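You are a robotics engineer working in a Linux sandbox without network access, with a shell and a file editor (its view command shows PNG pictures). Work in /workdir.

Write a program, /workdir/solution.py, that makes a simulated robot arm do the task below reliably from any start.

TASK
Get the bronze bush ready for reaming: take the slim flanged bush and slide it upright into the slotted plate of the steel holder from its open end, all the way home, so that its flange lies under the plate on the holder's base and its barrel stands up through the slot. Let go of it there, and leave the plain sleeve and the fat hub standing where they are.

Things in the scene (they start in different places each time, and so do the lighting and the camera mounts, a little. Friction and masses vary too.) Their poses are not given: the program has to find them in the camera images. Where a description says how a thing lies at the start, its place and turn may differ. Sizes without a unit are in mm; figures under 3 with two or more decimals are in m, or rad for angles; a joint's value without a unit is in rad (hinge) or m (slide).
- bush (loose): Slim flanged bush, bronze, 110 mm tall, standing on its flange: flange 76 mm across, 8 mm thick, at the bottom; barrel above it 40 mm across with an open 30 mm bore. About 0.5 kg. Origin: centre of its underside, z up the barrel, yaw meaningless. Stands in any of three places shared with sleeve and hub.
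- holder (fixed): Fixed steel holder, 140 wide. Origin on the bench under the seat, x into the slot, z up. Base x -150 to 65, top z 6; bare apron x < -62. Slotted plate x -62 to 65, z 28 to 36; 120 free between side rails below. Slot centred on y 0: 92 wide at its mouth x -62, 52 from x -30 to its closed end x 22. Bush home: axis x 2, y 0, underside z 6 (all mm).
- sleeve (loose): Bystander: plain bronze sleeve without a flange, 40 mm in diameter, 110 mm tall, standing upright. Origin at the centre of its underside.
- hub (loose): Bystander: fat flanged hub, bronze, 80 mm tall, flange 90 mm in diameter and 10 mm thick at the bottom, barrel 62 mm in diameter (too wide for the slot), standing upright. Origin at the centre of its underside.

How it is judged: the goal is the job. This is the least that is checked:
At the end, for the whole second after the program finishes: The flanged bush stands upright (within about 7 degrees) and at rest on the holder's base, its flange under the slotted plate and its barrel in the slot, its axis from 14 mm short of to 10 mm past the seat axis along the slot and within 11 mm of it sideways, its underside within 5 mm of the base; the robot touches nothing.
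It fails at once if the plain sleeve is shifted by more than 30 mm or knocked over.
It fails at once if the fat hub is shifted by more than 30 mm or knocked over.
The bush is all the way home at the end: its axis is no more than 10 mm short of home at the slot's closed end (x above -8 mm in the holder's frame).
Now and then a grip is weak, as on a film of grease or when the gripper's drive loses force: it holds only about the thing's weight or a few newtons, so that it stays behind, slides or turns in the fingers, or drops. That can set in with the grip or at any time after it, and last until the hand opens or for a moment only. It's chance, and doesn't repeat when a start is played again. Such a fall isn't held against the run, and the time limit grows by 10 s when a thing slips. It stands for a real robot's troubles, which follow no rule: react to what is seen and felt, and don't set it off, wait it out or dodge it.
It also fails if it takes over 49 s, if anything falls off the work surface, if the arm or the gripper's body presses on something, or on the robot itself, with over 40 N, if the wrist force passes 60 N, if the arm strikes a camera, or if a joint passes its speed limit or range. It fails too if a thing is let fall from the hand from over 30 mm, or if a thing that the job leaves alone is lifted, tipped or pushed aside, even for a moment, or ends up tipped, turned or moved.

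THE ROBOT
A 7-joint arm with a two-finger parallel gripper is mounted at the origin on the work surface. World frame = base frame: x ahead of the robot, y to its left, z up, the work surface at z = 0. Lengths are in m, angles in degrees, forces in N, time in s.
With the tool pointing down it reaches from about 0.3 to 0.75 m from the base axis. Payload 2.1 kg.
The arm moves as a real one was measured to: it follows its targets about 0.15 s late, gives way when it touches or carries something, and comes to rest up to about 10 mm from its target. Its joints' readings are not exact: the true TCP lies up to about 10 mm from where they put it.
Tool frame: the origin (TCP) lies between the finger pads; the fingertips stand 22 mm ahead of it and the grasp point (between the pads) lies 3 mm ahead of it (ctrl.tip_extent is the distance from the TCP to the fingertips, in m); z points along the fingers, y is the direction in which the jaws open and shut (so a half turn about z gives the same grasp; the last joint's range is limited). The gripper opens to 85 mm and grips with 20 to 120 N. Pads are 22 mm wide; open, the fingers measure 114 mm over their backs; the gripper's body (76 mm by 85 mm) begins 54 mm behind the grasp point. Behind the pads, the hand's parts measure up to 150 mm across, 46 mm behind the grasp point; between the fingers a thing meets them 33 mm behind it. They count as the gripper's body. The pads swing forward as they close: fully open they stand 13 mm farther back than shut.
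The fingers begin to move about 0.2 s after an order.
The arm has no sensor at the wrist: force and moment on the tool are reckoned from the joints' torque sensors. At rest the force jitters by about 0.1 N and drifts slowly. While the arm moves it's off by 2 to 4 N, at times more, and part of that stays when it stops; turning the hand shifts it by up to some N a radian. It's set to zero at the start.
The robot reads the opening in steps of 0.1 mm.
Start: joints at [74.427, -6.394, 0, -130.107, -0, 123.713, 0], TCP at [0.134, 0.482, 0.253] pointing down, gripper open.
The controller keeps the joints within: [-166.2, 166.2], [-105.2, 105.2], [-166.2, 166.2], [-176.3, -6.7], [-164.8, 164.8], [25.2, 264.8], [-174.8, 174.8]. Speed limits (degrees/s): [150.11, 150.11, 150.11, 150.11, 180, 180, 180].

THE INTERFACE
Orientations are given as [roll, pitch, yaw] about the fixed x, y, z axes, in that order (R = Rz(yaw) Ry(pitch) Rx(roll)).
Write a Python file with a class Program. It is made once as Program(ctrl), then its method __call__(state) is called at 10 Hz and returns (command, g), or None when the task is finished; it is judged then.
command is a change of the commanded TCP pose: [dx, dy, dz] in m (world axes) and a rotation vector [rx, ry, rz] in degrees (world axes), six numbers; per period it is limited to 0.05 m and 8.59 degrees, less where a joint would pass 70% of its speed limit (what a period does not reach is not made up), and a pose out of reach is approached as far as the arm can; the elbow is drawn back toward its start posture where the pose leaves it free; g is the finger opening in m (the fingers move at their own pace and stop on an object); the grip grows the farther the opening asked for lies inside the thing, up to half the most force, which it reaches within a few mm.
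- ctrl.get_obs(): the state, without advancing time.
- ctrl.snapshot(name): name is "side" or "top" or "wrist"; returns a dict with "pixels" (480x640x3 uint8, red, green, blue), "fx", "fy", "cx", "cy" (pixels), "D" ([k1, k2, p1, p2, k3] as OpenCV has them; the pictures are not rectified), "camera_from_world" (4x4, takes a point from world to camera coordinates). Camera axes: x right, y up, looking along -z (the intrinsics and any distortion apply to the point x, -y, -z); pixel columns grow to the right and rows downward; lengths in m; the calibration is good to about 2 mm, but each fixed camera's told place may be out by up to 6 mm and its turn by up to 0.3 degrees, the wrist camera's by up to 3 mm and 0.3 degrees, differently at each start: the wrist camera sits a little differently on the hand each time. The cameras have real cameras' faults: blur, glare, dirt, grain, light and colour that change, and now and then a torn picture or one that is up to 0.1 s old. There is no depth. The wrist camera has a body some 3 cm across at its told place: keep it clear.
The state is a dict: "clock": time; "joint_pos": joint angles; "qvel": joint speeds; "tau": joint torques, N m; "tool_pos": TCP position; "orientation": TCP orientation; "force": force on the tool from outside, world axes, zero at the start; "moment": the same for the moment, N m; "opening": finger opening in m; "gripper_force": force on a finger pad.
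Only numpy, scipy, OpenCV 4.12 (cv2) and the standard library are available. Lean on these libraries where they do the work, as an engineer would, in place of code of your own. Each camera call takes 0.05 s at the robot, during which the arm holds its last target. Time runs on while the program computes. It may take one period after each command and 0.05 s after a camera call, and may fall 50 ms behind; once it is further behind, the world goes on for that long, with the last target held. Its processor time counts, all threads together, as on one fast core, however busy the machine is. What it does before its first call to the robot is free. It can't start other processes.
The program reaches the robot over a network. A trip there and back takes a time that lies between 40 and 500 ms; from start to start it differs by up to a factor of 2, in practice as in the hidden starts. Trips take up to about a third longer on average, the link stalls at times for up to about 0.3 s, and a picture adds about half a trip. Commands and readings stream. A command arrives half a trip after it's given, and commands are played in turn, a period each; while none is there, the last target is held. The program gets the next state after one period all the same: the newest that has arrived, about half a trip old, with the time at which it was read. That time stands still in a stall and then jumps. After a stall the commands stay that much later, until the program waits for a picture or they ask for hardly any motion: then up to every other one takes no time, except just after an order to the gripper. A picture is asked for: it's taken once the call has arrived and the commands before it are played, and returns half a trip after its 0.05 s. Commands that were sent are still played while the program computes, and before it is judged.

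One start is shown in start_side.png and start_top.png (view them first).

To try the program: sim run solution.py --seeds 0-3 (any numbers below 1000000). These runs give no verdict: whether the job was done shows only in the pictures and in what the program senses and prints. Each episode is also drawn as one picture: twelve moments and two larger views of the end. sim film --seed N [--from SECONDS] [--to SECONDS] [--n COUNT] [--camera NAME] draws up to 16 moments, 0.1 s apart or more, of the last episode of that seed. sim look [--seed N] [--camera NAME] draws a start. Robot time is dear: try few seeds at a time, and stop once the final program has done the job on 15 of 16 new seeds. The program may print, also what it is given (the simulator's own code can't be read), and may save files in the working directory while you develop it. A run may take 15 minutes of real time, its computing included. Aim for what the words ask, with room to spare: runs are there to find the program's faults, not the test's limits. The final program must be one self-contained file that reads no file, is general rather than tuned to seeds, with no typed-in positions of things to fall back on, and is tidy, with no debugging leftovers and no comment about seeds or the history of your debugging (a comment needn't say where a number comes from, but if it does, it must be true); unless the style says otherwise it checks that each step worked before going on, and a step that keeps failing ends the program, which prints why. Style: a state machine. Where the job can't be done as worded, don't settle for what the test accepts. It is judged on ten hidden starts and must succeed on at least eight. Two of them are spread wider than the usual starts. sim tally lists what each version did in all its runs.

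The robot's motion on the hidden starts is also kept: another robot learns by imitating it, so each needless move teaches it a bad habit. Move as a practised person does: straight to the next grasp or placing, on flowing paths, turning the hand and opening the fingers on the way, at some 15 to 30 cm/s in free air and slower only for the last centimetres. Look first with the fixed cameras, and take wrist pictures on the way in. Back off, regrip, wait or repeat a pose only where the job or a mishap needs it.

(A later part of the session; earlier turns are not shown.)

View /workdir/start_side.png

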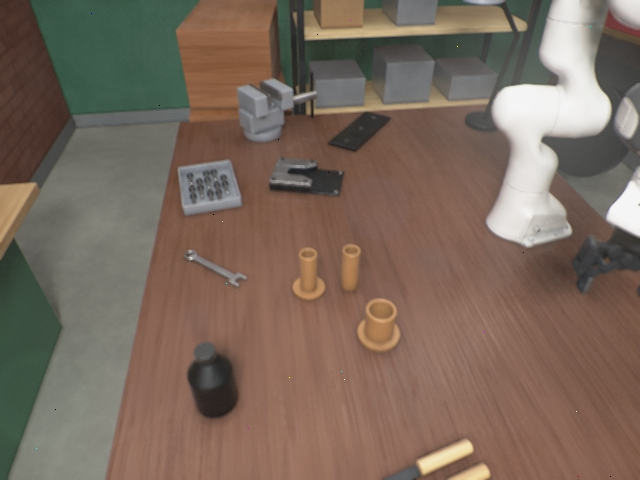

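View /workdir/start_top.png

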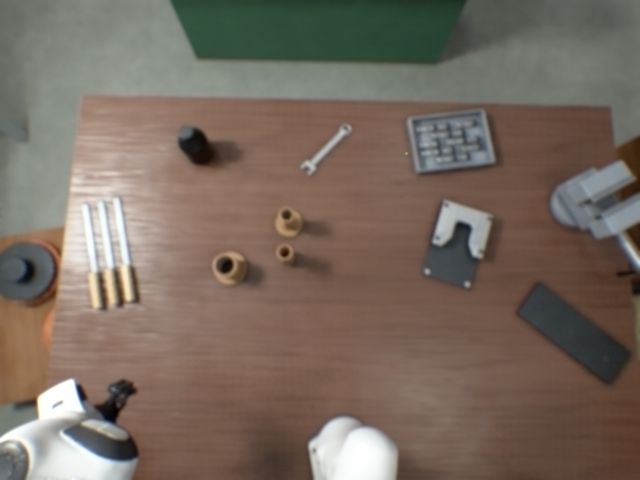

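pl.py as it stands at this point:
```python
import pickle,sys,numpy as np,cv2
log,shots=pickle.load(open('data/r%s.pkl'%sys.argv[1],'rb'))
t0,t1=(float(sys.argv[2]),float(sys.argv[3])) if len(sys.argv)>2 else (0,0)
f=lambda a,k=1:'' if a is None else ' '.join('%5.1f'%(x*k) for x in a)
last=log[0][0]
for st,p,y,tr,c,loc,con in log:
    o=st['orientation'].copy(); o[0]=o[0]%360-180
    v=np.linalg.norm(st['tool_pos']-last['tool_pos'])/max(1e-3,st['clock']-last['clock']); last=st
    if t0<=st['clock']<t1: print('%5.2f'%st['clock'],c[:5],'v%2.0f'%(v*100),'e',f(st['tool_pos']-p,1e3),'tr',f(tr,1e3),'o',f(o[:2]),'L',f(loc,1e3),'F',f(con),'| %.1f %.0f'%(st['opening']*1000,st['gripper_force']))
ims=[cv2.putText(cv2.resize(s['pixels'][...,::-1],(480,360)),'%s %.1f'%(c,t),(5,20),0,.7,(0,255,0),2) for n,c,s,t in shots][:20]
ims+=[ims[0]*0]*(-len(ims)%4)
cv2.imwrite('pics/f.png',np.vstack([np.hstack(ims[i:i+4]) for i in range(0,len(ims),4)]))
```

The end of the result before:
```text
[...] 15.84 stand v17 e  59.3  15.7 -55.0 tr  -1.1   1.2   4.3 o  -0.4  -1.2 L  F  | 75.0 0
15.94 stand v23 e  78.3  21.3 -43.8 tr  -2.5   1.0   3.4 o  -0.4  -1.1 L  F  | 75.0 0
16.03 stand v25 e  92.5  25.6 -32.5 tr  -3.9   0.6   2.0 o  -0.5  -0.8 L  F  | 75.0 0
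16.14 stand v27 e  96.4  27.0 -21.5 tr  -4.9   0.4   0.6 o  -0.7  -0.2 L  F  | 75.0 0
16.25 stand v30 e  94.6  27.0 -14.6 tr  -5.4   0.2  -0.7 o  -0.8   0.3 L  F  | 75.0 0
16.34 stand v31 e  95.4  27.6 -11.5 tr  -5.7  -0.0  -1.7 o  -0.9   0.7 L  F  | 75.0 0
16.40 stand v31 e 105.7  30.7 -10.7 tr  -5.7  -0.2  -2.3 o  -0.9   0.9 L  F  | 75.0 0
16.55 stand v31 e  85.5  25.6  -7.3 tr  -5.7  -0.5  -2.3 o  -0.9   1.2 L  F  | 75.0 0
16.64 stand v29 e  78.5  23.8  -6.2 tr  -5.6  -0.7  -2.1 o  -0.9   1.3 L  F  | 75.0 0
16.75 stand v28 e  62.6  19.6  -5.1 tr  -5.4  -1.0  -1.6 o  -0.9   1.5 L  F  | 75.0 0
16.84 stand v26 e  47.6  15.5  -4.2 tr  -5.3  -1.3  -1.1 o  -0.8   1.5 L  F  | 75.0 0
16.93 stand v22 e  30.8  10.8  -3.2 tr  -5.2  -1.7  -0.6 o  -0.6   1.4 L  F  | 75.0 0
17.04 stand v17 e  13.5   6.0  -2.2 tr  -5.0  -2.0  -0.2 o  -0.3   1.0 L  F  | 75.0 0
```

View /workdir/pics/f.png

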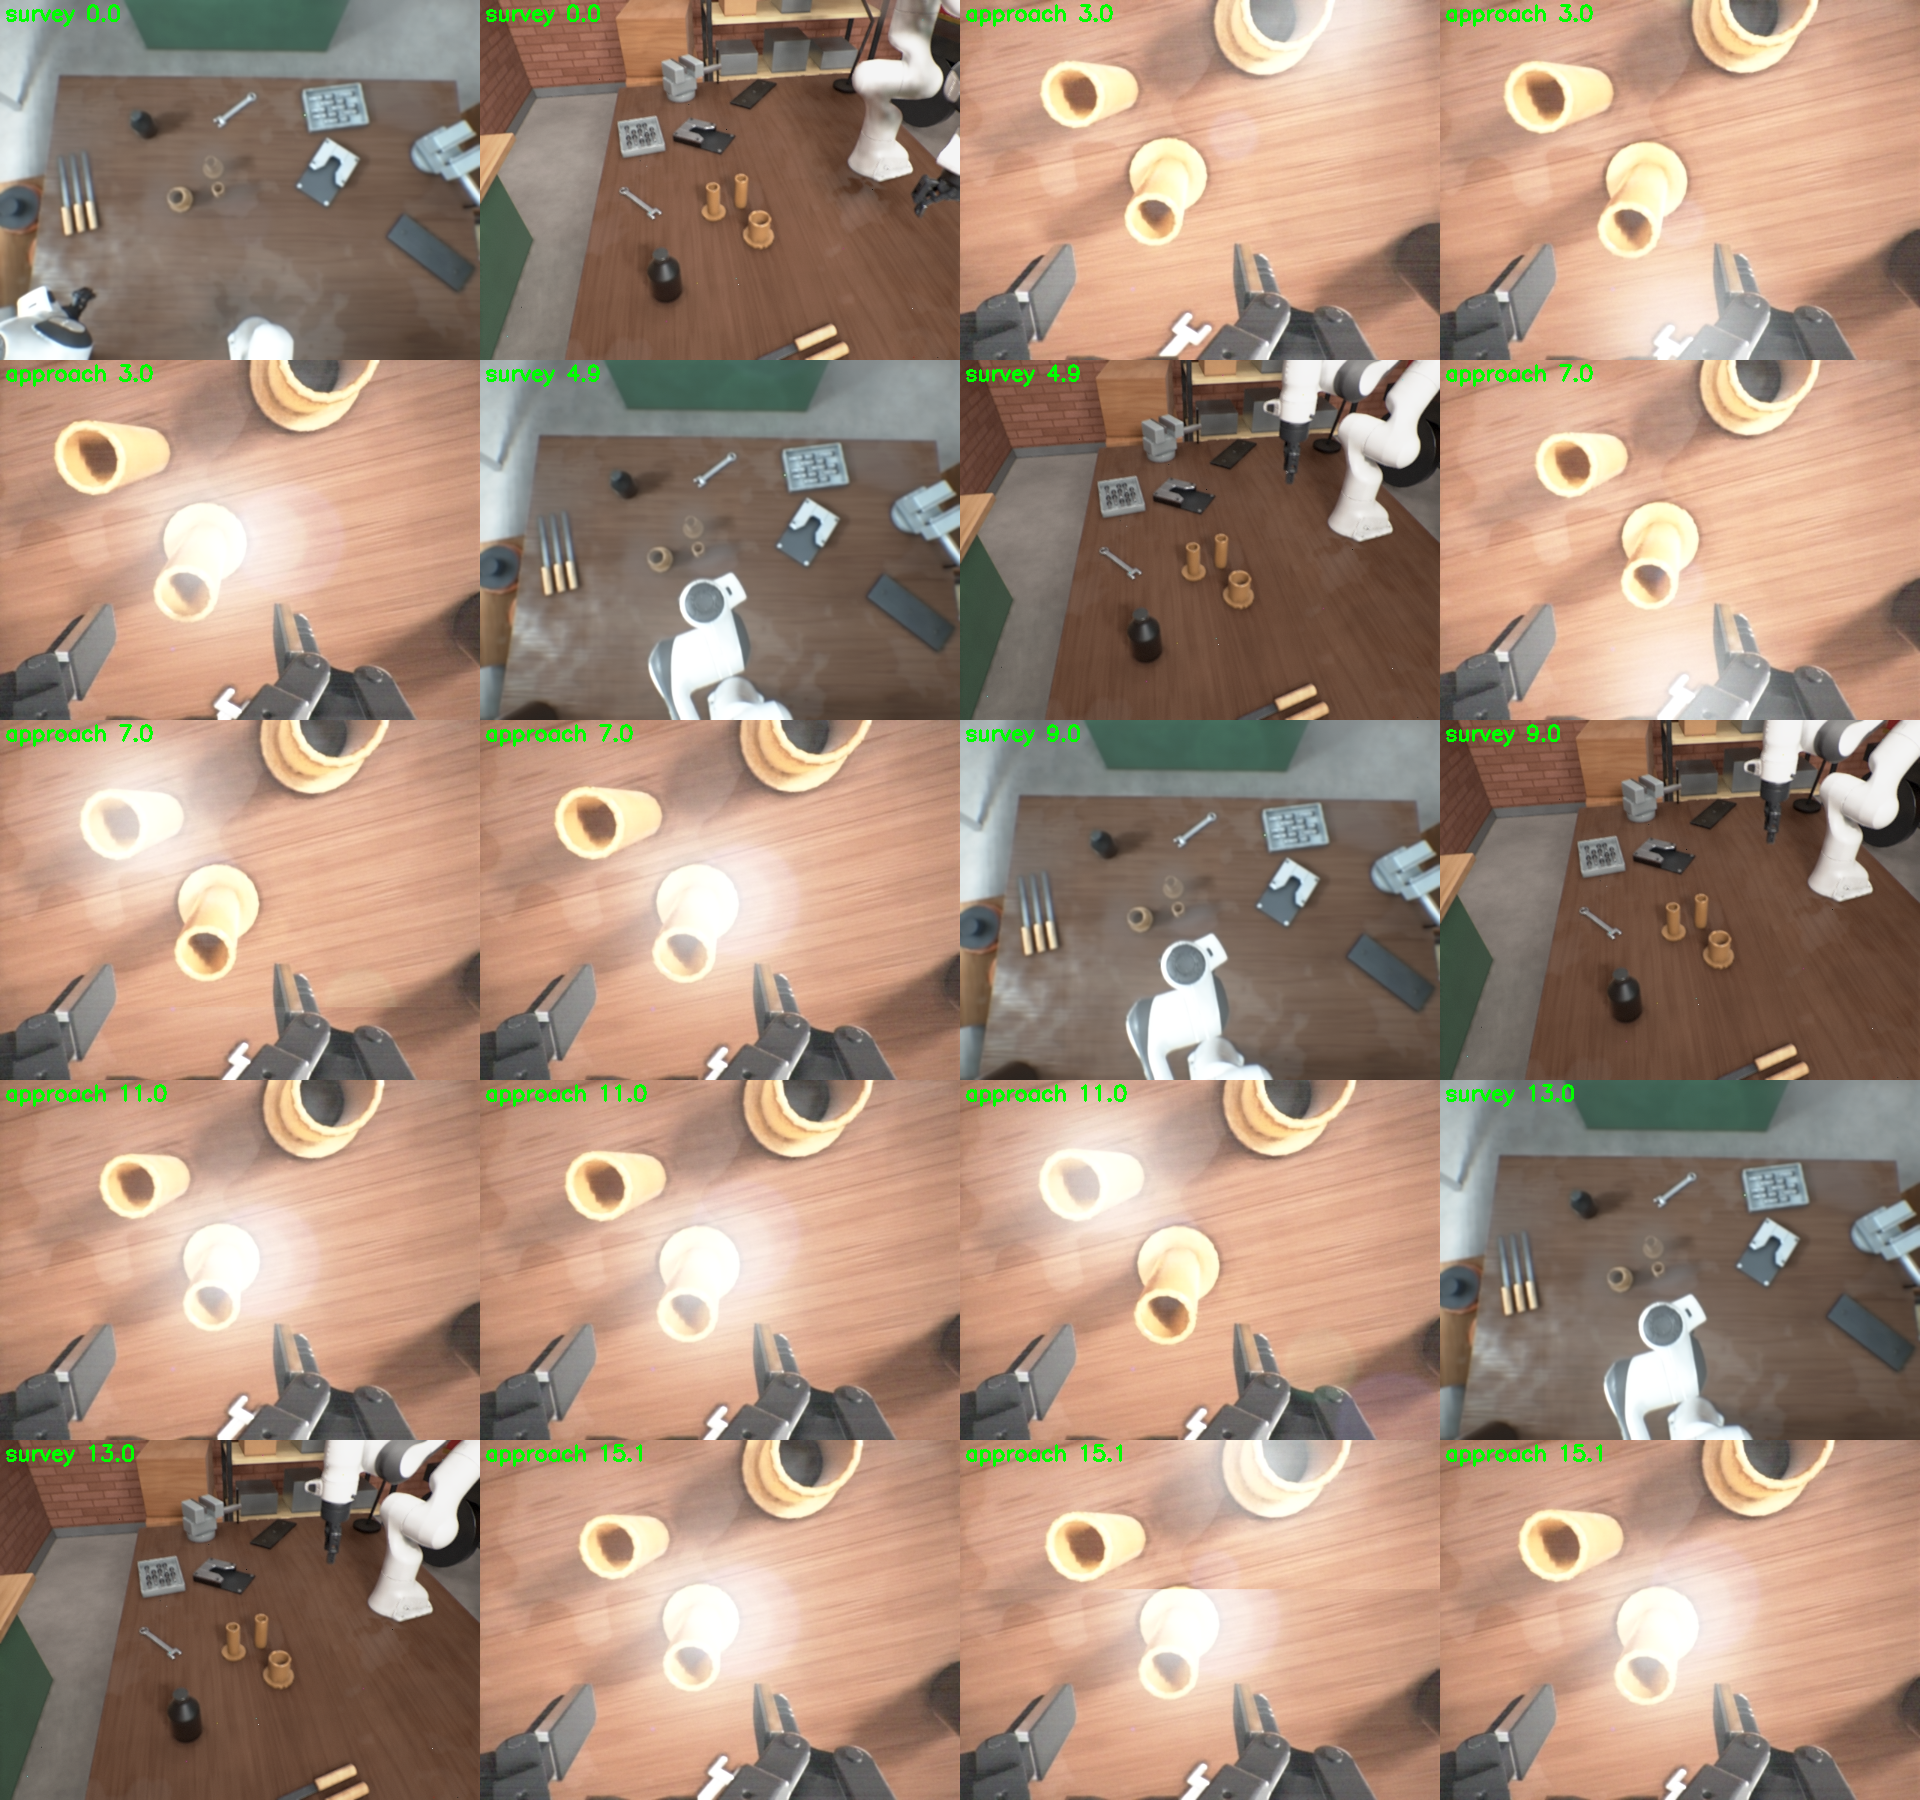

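```bash
cd /workdir; python3 pl.py 1 4 5.2; python3 pl.py 2 2.3 30
```

View /workdir/pics/f.png

```text
 4.15 grasp v 2 e   2.2   0.8   0.5 tr   6.7   1.9   1.5 o  -0.3   1.2 L  F  -0.0   0.6  -0.9 | 75.0 0
 4.25 grasp v 1 e   3.2   0.7   1.1 tr   6.2   1.8   1.5 o  -0.3   1.1 L  F  -0.6   0.2  -1.2 | 75.0 0
 4.36 grasp v 0 e   3.2   1.0   0.9 tr   5.6   1.6   1.4 o  -0.3   1.1 L  F  -0.5   0.5  -0.6 | 68.1 0
 4.45 grasp v 0 e   3.0   1.3   0.6 tr   5.6   1.6   1.4 o  -0.2   1.1 L  F  -1.0  -0.4  -0.5 | 54.9 0
 4.56 set_d v 1 e   0.0   0.0   0.0 tr   0.0   0.0   0.0 o  -0.1   1.0 L -74.1 214.5  -0.0 F  -7.5  -0.3  15.2 | 39.1 58
 4.78 set_d v 0 e   0.6  -0.5   0.3 tr   0.0   0.0   0.0 o   0.1   0.8 L -73.9 213.7   0.3 F  -1.5   0.2   5.4 | 39.0 61
 4.88 set_d v 0 e   0.5  -0.5   0.3 tr   0.0   0.0   0.0 o   0.1   0.8 L -73.9 213.8   0.3 F  -1.6  -1.1   6.6 | 39.0 61
 4.97 set_d v 1 e  -0.0  -0.4  -0.1 tr   0.0   0.0   0.0 o   0.2   0.8 L -74.3 214.2  -0.1 F  -0.3  -1.8   1.2 | 44.8 0
 5.08 appro v 2 e  -1.0   0.7  -3.8 tr   0.0   0.0   0.0 o   0.4   0.9 L -74.6 215.6  -0.9 F   0.3  -1.1   1.5 | 60.7 0
 5.17 appro v 1 e  -1.1   1.4 -12.4 tr   0.2  -0.2   0.2 o   0.4   0.8 L -74.4 216.2  -1.1 F   1.0  -0.9   2.7 | 73.5 0
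 2.36 appro v26 e -66.6  21.4  10.4 tr   2.6   8.9  -1.9 o  -0.3  -1.3 L  F  | 75.0 0
 2.46 appro v25 e -56.9  19.4  13.7 tr   2.6   8.8  -1.8 o  -0.0  -1.6 L  F  | 75.0 0
 2.56 appro v24 e -43.9  16.1  18.0 tr   2.7   8.5  -1.7 o   0.2  -1.9 L  F  | 75.0 0
 2.66 appro v21 e -29.4  11.7  23.9 tr   2.6   8.2  -1.6 o   0.3  -1.9 L  F  | 75.0 0
 2.75 appro v17 e -16.8   7.9  32.0 tr   2.6   7.9  -1.4 o   0.3  -1.8 L  F  | 75.0 0
 2.85 appro v14 e  -6.4   4.8  34.5 tr   2.5   7.4  -1.3 o   0.2  -1.6 L  F  | 75.0 0
 2.96 grasp v12 e  -5.6   7.4  34.0 tr   2.5   7.2  -1.1 o  -0.3  -1.1 L  F   0.3  -0.1  -0.7 | 75.0 0
 3.20 grasp v11 e -10.1  10.4  20.2 tr   2.9   7.1   0.3 o  -1.6  -0.1 L  F   0.6  -0.5  -0.6 | 75.0 0
 3.30 grasp v 3 e -11.0  12.3  31.7 tr   3.1   7.0   1.2 o  -1.6  -0.1 L  F   0.5  -0.2   1.4 | 75.0 0
 3.40 grasp v 5 e  -8.5   9.4  42.8 tr   3.4   6.8   1.4 o  -1.5  -0.1 L  F   0.9   1.6   0.7 | 75.0 0
 3.49 grasp v11 e  -4.5   4.3  48.9 tr   3.5   7.0   1.4 o  -1.6  -0.1 L  F   0.8  -1.7   2.0 | 75.0 0
 3.59 grasp v15 e  -1.4   0.2  48.2 tr   3.5   7.2   1.4 o  -1.8  -0.1 L  F   3.0  -0.5   2.3 | 75.0 0
 3.70 grasp v16 e  -0.5  -0.5  38.9 tr   3.5   7.4   1.4 o  -1.9  -0.0 L  F   0.4  -0.1   0.5 | 75.0 0
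 3.79 grasp v15 e  -0.7   0.6  27.5 tr   3.6   7.3   1.3 o  -2.0   0.0 L  F   0.4  -0.6   1.2 | 75.0 0
 3.90 grasp v13 e  -0.8   1.7  13.1 tr   3.7   7.0   1.4 o  -2.0   0.0 L  F   0.6  -0.2   0.3 | 75.0 0
 4.00 grasp v 9 e  -0.4   2.2   3.9 tr   3.8   6.6   1.3 o  -1.9   0.0 L  F   1.2   0.2  -0.6 | 75.0 0
 4.25 grasp v 2 e   1.1   2.6  -0.0 tr   3.6   6.2   1.3 o  -1.4   0.1 L  F   0.7  -0.4   1.5 | 75.0 0
 4.34 grasp v 0 e   1.2   2.6  -0.1 tr   3.4   5.7   1.3 o  -1.4   0.1 L  F   1.4   0.0   1.6 | 75.0 0
 4.45 grasp v 0 e   1.0   3.0  -0.3 tr   3.2   5.2   1.4 o  -1.3   0.2 L  F   1.6   1.3   2.1 | 70.4 0
 4.55 grasp v 0 e   0.9   3.2  -0.5 tr   3.1   4.7   1.4 o  -1.2   0.3 L  F  -0.1   0.3   0.5 | 56.1 0
 4.65 grasp v 0 e   1.1   2.8  -0.6 tr   3.1   4.7   1.4 o  -1.1   0.4 L  F   0.0   0.2   0.2 | 40.8 1
 4.73 carry v 1 e   1.7   3.2  -3.0 tr   3.1   4.7   7.4 o  -0.9   0.4 L -295.8 466.7   0.0 F  -0.7  -4.1   7.2 | 38.8 63
 5.09 carry v 0 e   1.6   3.1 -12.1 tr   2.8   4.1   7.5 o  -0.7   0.7 L -295.8 466.5  -0.2 F   0.1  -1.3   0.9 | 38.8 62
 5.19 carry v 0 e   1.0   4.7 -25.7 tr   2.5   3.6   7.5 o  -0.7   0.6 L -295.7 466.6  -0.0 F   1.0  -0.2  -4.4 | 38.8 62
 5.29 carry v 1 e  -1.7  12.2 -36.2 tr   2.2   3.0   7.5 o  -0.7   0.6 L -295.7 467.0   0.8 F  -0.5  -0.1  -8.8 | 38.8 61
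 5.39 carry v 5 e  -5.3  25.5 -39.7 tr   1.7   2.2   7.5 o  -0.3   0.4 L -295.1 468.7   5.2 F  -3.0  -1.5 -10.3 | 38.8 61
 5.49 carry v12 e  -8.3  42.3 -31.6 tr   0.5   1.3   7.4 o   0.3  -0.2 L -291.9 470.6  16.4 F  -2.9  -0.5  -9.1 | 38.8 61
 5.59 carry v16 e -12.8  58.4 -17.0 tr  -0.8   0.6   7.4 o   0.5  -0.4 L -285.8 467.7  31.0 F  -3.0   0.5 -10.0 | 38.8 61
 5.69 carry v18 e -15.8  68.1  -4.9 tr  -2.2  -0.1   7.3 o   0.5  -0.4 L -275.1 459.2  43.2 F  -2.6   0.7  -7.0 | 38.8 61
 5.79 carry v20 e -17.7  72.0   0.4 tr  -3.6  -0.7   7.2 o   0.4  -0.4 L -261.0 445.9  48.4 F  -3.3   1.0  -7.0 | 38.8 61
 5.89 carry v24 e -19.1  71.9  -1.0 tr  -4.6  -1.0   7.3 o   0.1  -0.1 L -245.0 428.7  47.1 F  -2.7   1.1  -8.3 | 38.8 61
 5.99 carry v26 e -19.3  69.6  -4.3 tr  -5.1  -1.1   8.0 o  -0.3   0.2 L -227.6 409.3  43.8 F  -2.3  -0.5  -8.8 | 38.8 61
 6.09 carry v26 e -17.7  68.0  -5.9 tr  -5.3  -1.0   9.1 o  -0.6   0.4 L -210.0 390.6  42.1 F  -1.3   0.5  -9.4 | 38.8 61
 6.19 carry v24 e -13.9  68.1  -5.4 tr  -5.3  -0.7  10.0 o  -0.7   0.4 L -193.3 372.9  42.6 F  -1.3  -1.6  -8.8 | 38.8 61
 6.29 carry v24 e  -7.5  69.0  -3.9 tr  -5.3  -0.4  10.6 o  -0.8   0.3 L -177.4 355.5  44.1 F   0.9  -0.8  -8.9 | 38.8 61
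 6.39 carry v24 e   2.1  69.2  -2.3 tr  -5.2  -0.2  11.0 o  -0.8   0.3 L -162.3 337.4  45.7 F  -1.9   0.9  -9.3 | 38.8 61
 6.48 carry v24 e  13.3  69.7  -1.4 tr  -5.1  -0.2  11.3 o  -0.9   0.3 L -149.6 319.6  46.6 F  -2.0  -0.6  -9.3 | 38.8 61
 6.58 carry v24 e  24.5  66.9  -1.1 tr  -5.1  -0.3  11.5 o  -1.1   0.5 L -138.1 298.6  46.9 F  -1.2   0.3  -8.7 | 38.8 61
 6.68 carry v24 e  32.9  63.9  -1.1 tr  -5.4  -0.3  11.7 o  -1.3   0.9 L -130.3 276.1  46.9 F   0.3  -0.4  -9.8 | 38.8 61
 6.79 carry v24 e  37.3  59.7  -1.2 tr  -5.6   0.1  11.9 o  -1.5   1.4 L -126.3 250.8  46.8 F  -0.4  -0.2  -9.4 | 38.8 61
 6.89 carry v23 e  39.7  58.8  -1.0 tr  -6.0   0.4  12.0 o  -1.5   1.7 L -125.6 227.4  47.0 F  -0.6  -0.1  -8.6 | 38.8 61
 6.99 carry v23 e  40.1  59.1  -0.7 tr  -6.3   0.6  12.2 o  -1.3   1.9 L -127.3 204.1  47.3 F  -0.7  -0.2  -7.9 | 38.8 61
 7.09 carry v24 e  39.1  59.9  -0.3 tr  -6.4   0.6  12.2 o  -1.2   2.1 L -130.2 180.7  47.7 F  -1.2  -0.9  -7.9 | 38.8 61
 7.19 carry v24 e  37.4  60.8   0.1 tr  -6.4   0.6  12.2 o  -1.1   2.2 L -133.5 156.9  48.1 F  -2.7  -0.1  -7.9 | 38.8 61
 7.29 carry v24 e  35.5  61.5   0.4 tr  -6.1   0.5  12.1 o  -1.0   2.2 L -136.5 132.9  48.4 F  -1.2  -0.9  -9.2 | 38.8 61
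 7.39 carry v24 e  33.5  61.8   0.7 tr  -5.7   0.4  12.0 o  -1.0   2.2 L -139.1 108.7  48.7 F  -1.0   0.8  -9.7 | 38.8 61
 7.49 carry v24 e  29.5  57.8   0.9 tr  -5.1   0.3  11.9 o  -0.9   2.2 L -141.1  84.6  48.9 F  -2.5  -0.2  -8.4 | 38.8 61
 7.59 carry v24 e  23.0  48.6   1.0 tr  -4.5   0.2  11.7 o  -0.8   2.2 L -142.5  60.7  49.0 F  -0.2   0.5  -7.9 | 38.8 61
 7.69 carry v23 e  14.6  34.7   1.1 tr  -3.8   0.1  11.5 o  -0.7   2.1 L -143.4  37.4  49.1 F  -1.3  -1.8 -10.0 | 38.8 61
 7.79 align v20 e   2.0  22.5   8.3 tr  -3.0   0.0  11.3 o  -0.6   2.1 L -141.2  27.8  50.3 F  -0.3  -0.0  -1.3 | 38.8 61
 8.03 align v 9 e -13.3  11.2  19.4 tr  -1.6   1.2  11.0 o  -0.3   1.9 L -142.3   7.2  50.8 F   1.1  -1.0   0.8 | 38.8 61
 8.13 align v 1 e -20.3  17.8  29.4 tr  -0.7   1.1  10.7 o  -0.3   1.8 L -142.2   7.8  50.6 F   0.1   0.3   1.8 | 38.8 61
 8.23 align v 2 e -29.7  22.9  35.7 tr   0.0   1.3  10.7 o  -0.3   1.5 L -141.1   7.3  49.3 F  -1.9  -0.1   2.1 | 38.8 61
 8.33 align v 8 e -39.9  24.6  33.7 tr   0.9   1.6  10.7 o  -0.4   1.1 L -137.7   3.8  43.5 F  -0.0   0.1   1.7 | 38.8 61
 8.43 align v13 e -46.4  23.2  25.4 tr   1.8   2.0  10.9 o  -0.8   0.9 L -131.9  -0.3  34.4 F   0.6  -0.1   0.8 | 38.8 61
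 8.53 slide v15 e -44.6  19.6  15.1 tr   2.3   2.6  11.0 o  -1.1   0.7 L -119.9  -2.7  24.0 F  -1.8  -1.2   0.0 | 38.8 61
 8.63 slide v16 e -38.7  17.2   9.4 tr   2.2   3.2  10.5 o  -1.2   0.5 L -105.0  -2.1  18.1 F   0.5  -1.9   0.5 | 38.8 61
 8.73 slide v16 e -31.5  15.6   7.2 tr   2.1   3.3   9.5 o  -1.2  -0.0 L -89.3  -0.3  15.7 F   0.4  -0.0  -1.0 | 38.8 61
 8.83 slide v13 e -27.0  15.0   6.8 tr   2.0   3.1   8.4 o  -1.2  -0.6 L -76.4   1.2  15.1 F   0.3  -0.2   1.9 | 38.8 61
 8.93 slide v10 e -25.6  15.0   6.7 tr   1.9   2.8   7.5 o  -1.2  -1.0 L -66.6   1.8  14.7 F   0.5   0.7  -0.7 | 38.8 61
 9.03 slide v 8 e -26.3  15.1   6.2 tr   1.8   2.6   6.5 o  -1.2  -1.2 L -58.6   1.6  14.0 F  -1.8  -1.0  -0.5 | 38.8 61
 9.12 slide v 8 e -27.7  15.4   5.6 tr   1.6   2.4   5.8 o  -1.2  -1.2 L -51.4   1.1  13.1 F  -0.0  -1.6   0.0 | 38.8 61
 9.23 slide v 8 e -27.6  14.7   4.7 tr   1.6   2.3   5.1 o  -1.2  -1.2 L -42.4   0.6  11.9 F  -0.7  -0.6  -0.2 | 38.8 61
 9.33 slide v 9 e -24.7  12.8   3.6 tr   1.6   2.3   4.7 o  -1.2  -1.2 L -33.8   0.3  10.6 F  -0.4  -0.4   0.9 | 38.8 61
 9.43 slide v 9 e -19.3   9.9   3.3 tr   1.6   2.3   4.4 o  -1.3  -1.2 L -25.2   0.1   9.3 F  -0.7  -1.3   1.4 | 38.8 61
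 9.53 slide v 8 e -14.1   7.3   2.2 tr   1.6   2.3   4.4 o  -1.2  -1.2 L -16.9   0.1   8.2 F  -1.5  -2.9   3.1 | 38.8 61
 9.62 slide v 6 e -11.5   6.2   2.2 tr   1.6   2.3   4.4 o  -1.2  -1.1 L -11.6   0.3   8.2 F  -1.4  -0.3   3.3 | 38.8 61
 9.72 slide v 4 e  -9.7   5.6   1.9 tr   1.6   2.3   4.4 o  -1.1  -1.0 L  -7.1   0.6   7.9 F  -0.7  -0.1   5.4 | 38.8 62
 9.83 slide v 2 e  -9.8   6.0   1.9 tr   1.6   2.3   4.4 o  -1.0  -0.9 L  -4.9   0.9   7.9 F  -1.9  -0.0   3.9 | 38.8 61
 9.93 slide v 1 e -10.9   6.7   3.0 tr   1.6   2.3   4.4 o  -1.0  -0.8 L  -3.8   1.1   8.0 F  -1.9  -1.3   2.0 | 38.8 61
10.03 slide v 2 e -11.6   7.5   3.0 tr   1.6   2.3   4.4 o  -0.9  -0.8 L  -2.2   1.4   8.0 F  -2.0  -0.7   3.5 | 38.8 61
10.13 slide v 2 e -12.0   8.0   2.9 tr   1.6   2.3   4.4 o  -0.8  -0.7 L  -0.3   1.7   7.9 F  -1.5  -1.1   3.6 | 38.8 62
10.23 slide v 1 e -13.8   8.9   2.7 tr   1.6   2.3   4.4 o  -0.7  -0.4 L   0.2   1.7   7.7 F  -3.0  -1.7   3.8 | 38.8 61
10.33 relea v 0 e   0.0   0.0   0.0 tr   0.0   0.0   0.0 o  -0.6  -0.1 L   0.7   1.6   7.6 F  -4.3  -1.4   4.1 | 38.8 61
10.43 relea v 0 e   0.4  -0.2  -0.0 tr   0.0   0.0   0.0 o  -0.6   0.2 L   1.1   1.6   7.6 F  -5.4  -2.1   4.6 | 38.8 61
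10.53 relea v 0 e   0.7  -0.5   0.0 tr   0.0   0.0   0.0 o  -0.5   0.6 L   1.6   1.5   7.6 F  -7.4  -2.9   5.3 | 38.8 61
10.63 relea v 1 e   0.3  -0.4  -0.3 tr   0.0   0.0   0.0 o  -0.4   0.7 L   1.2   1.4   7.3 F  -4.9  -2.0  11.9 | 38.8 62
10.73 relea v 1 e  -0.5   0.3  -1.0 tr   0.0   0.0   0.0 o  -0.4   0.9 L   0.1   1.7   6.6 F   0.3  -0.5   5.5 | 47.1 0
10.83 relea v 1 e  -0.6   1.5  -3.9 tr   0.0   0.0   0.0 o  -0.3   0.9 L  -0.5   2.7   6.1 F   0.8  -2.0   6.1 | 61.8 0
10.93 relea v 1 e  -0.4   2.0 -11.0 tr   0.0   0.0   0.0 o  -0.2   1.0 L  -0.6   3.3   6.0 F   1.2  -2.1   5.5 | 74.5 0
11.03 relea v 0 e  -0.4   2.1 -22.8 tr   0.0   0.0   0.0 o  -0.1   1.0 L  -0.6   3.3   5.9 F   1.6  -2.6   5.8 | 75.0 0
11.12 relea v 0 e  -0.5   2.1 -39.3 tr   0.0   0.0   0.0 o  -0.0   1.0 L  -0.7   3.3   5.8 F   1.5  -2.0   6.2 | 75.0 0
11.23 relea v 1 e  -0.1   1.9 -54.7 tr   0.0   0.0   0.0 o   0.0   0.9 L  -0.3   3.3   6.8 F   0.4  -2.0   5.7 | 75.0 0
11.33 relea v 6 e   2.1   1.2 -60.6 tr   0.0   0.0   0.0 o   0.1   0.4 L   2.0   3.7  12.6 F   0.7  -2.3   5.0 | 75.0 0
11.43 relea v13 e   6.1  -0.0 -55.3 tr   0.0   0.0   0.0 o   0.2  -0.6 L   6.1   4.4  24.9 F  -0.5  -1.7   4.7 | 75.0 0
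11.53 relea v17 e   7.9  -0.4 -41.9 tr   0.0   0.0   0.0 o   0.4  -1.1 L   7.9   4.9  40.7 F   0.3  -0.7   3.7 | 75.0 0
11.63 relea v18 e   7.9  -0.2 -21.9 tr   0.0   0.0   0.0 o   0.5  -1.2 L  10.8   6.1  60.7 F   0.3   0.1   6.0 | 75.0 0
```

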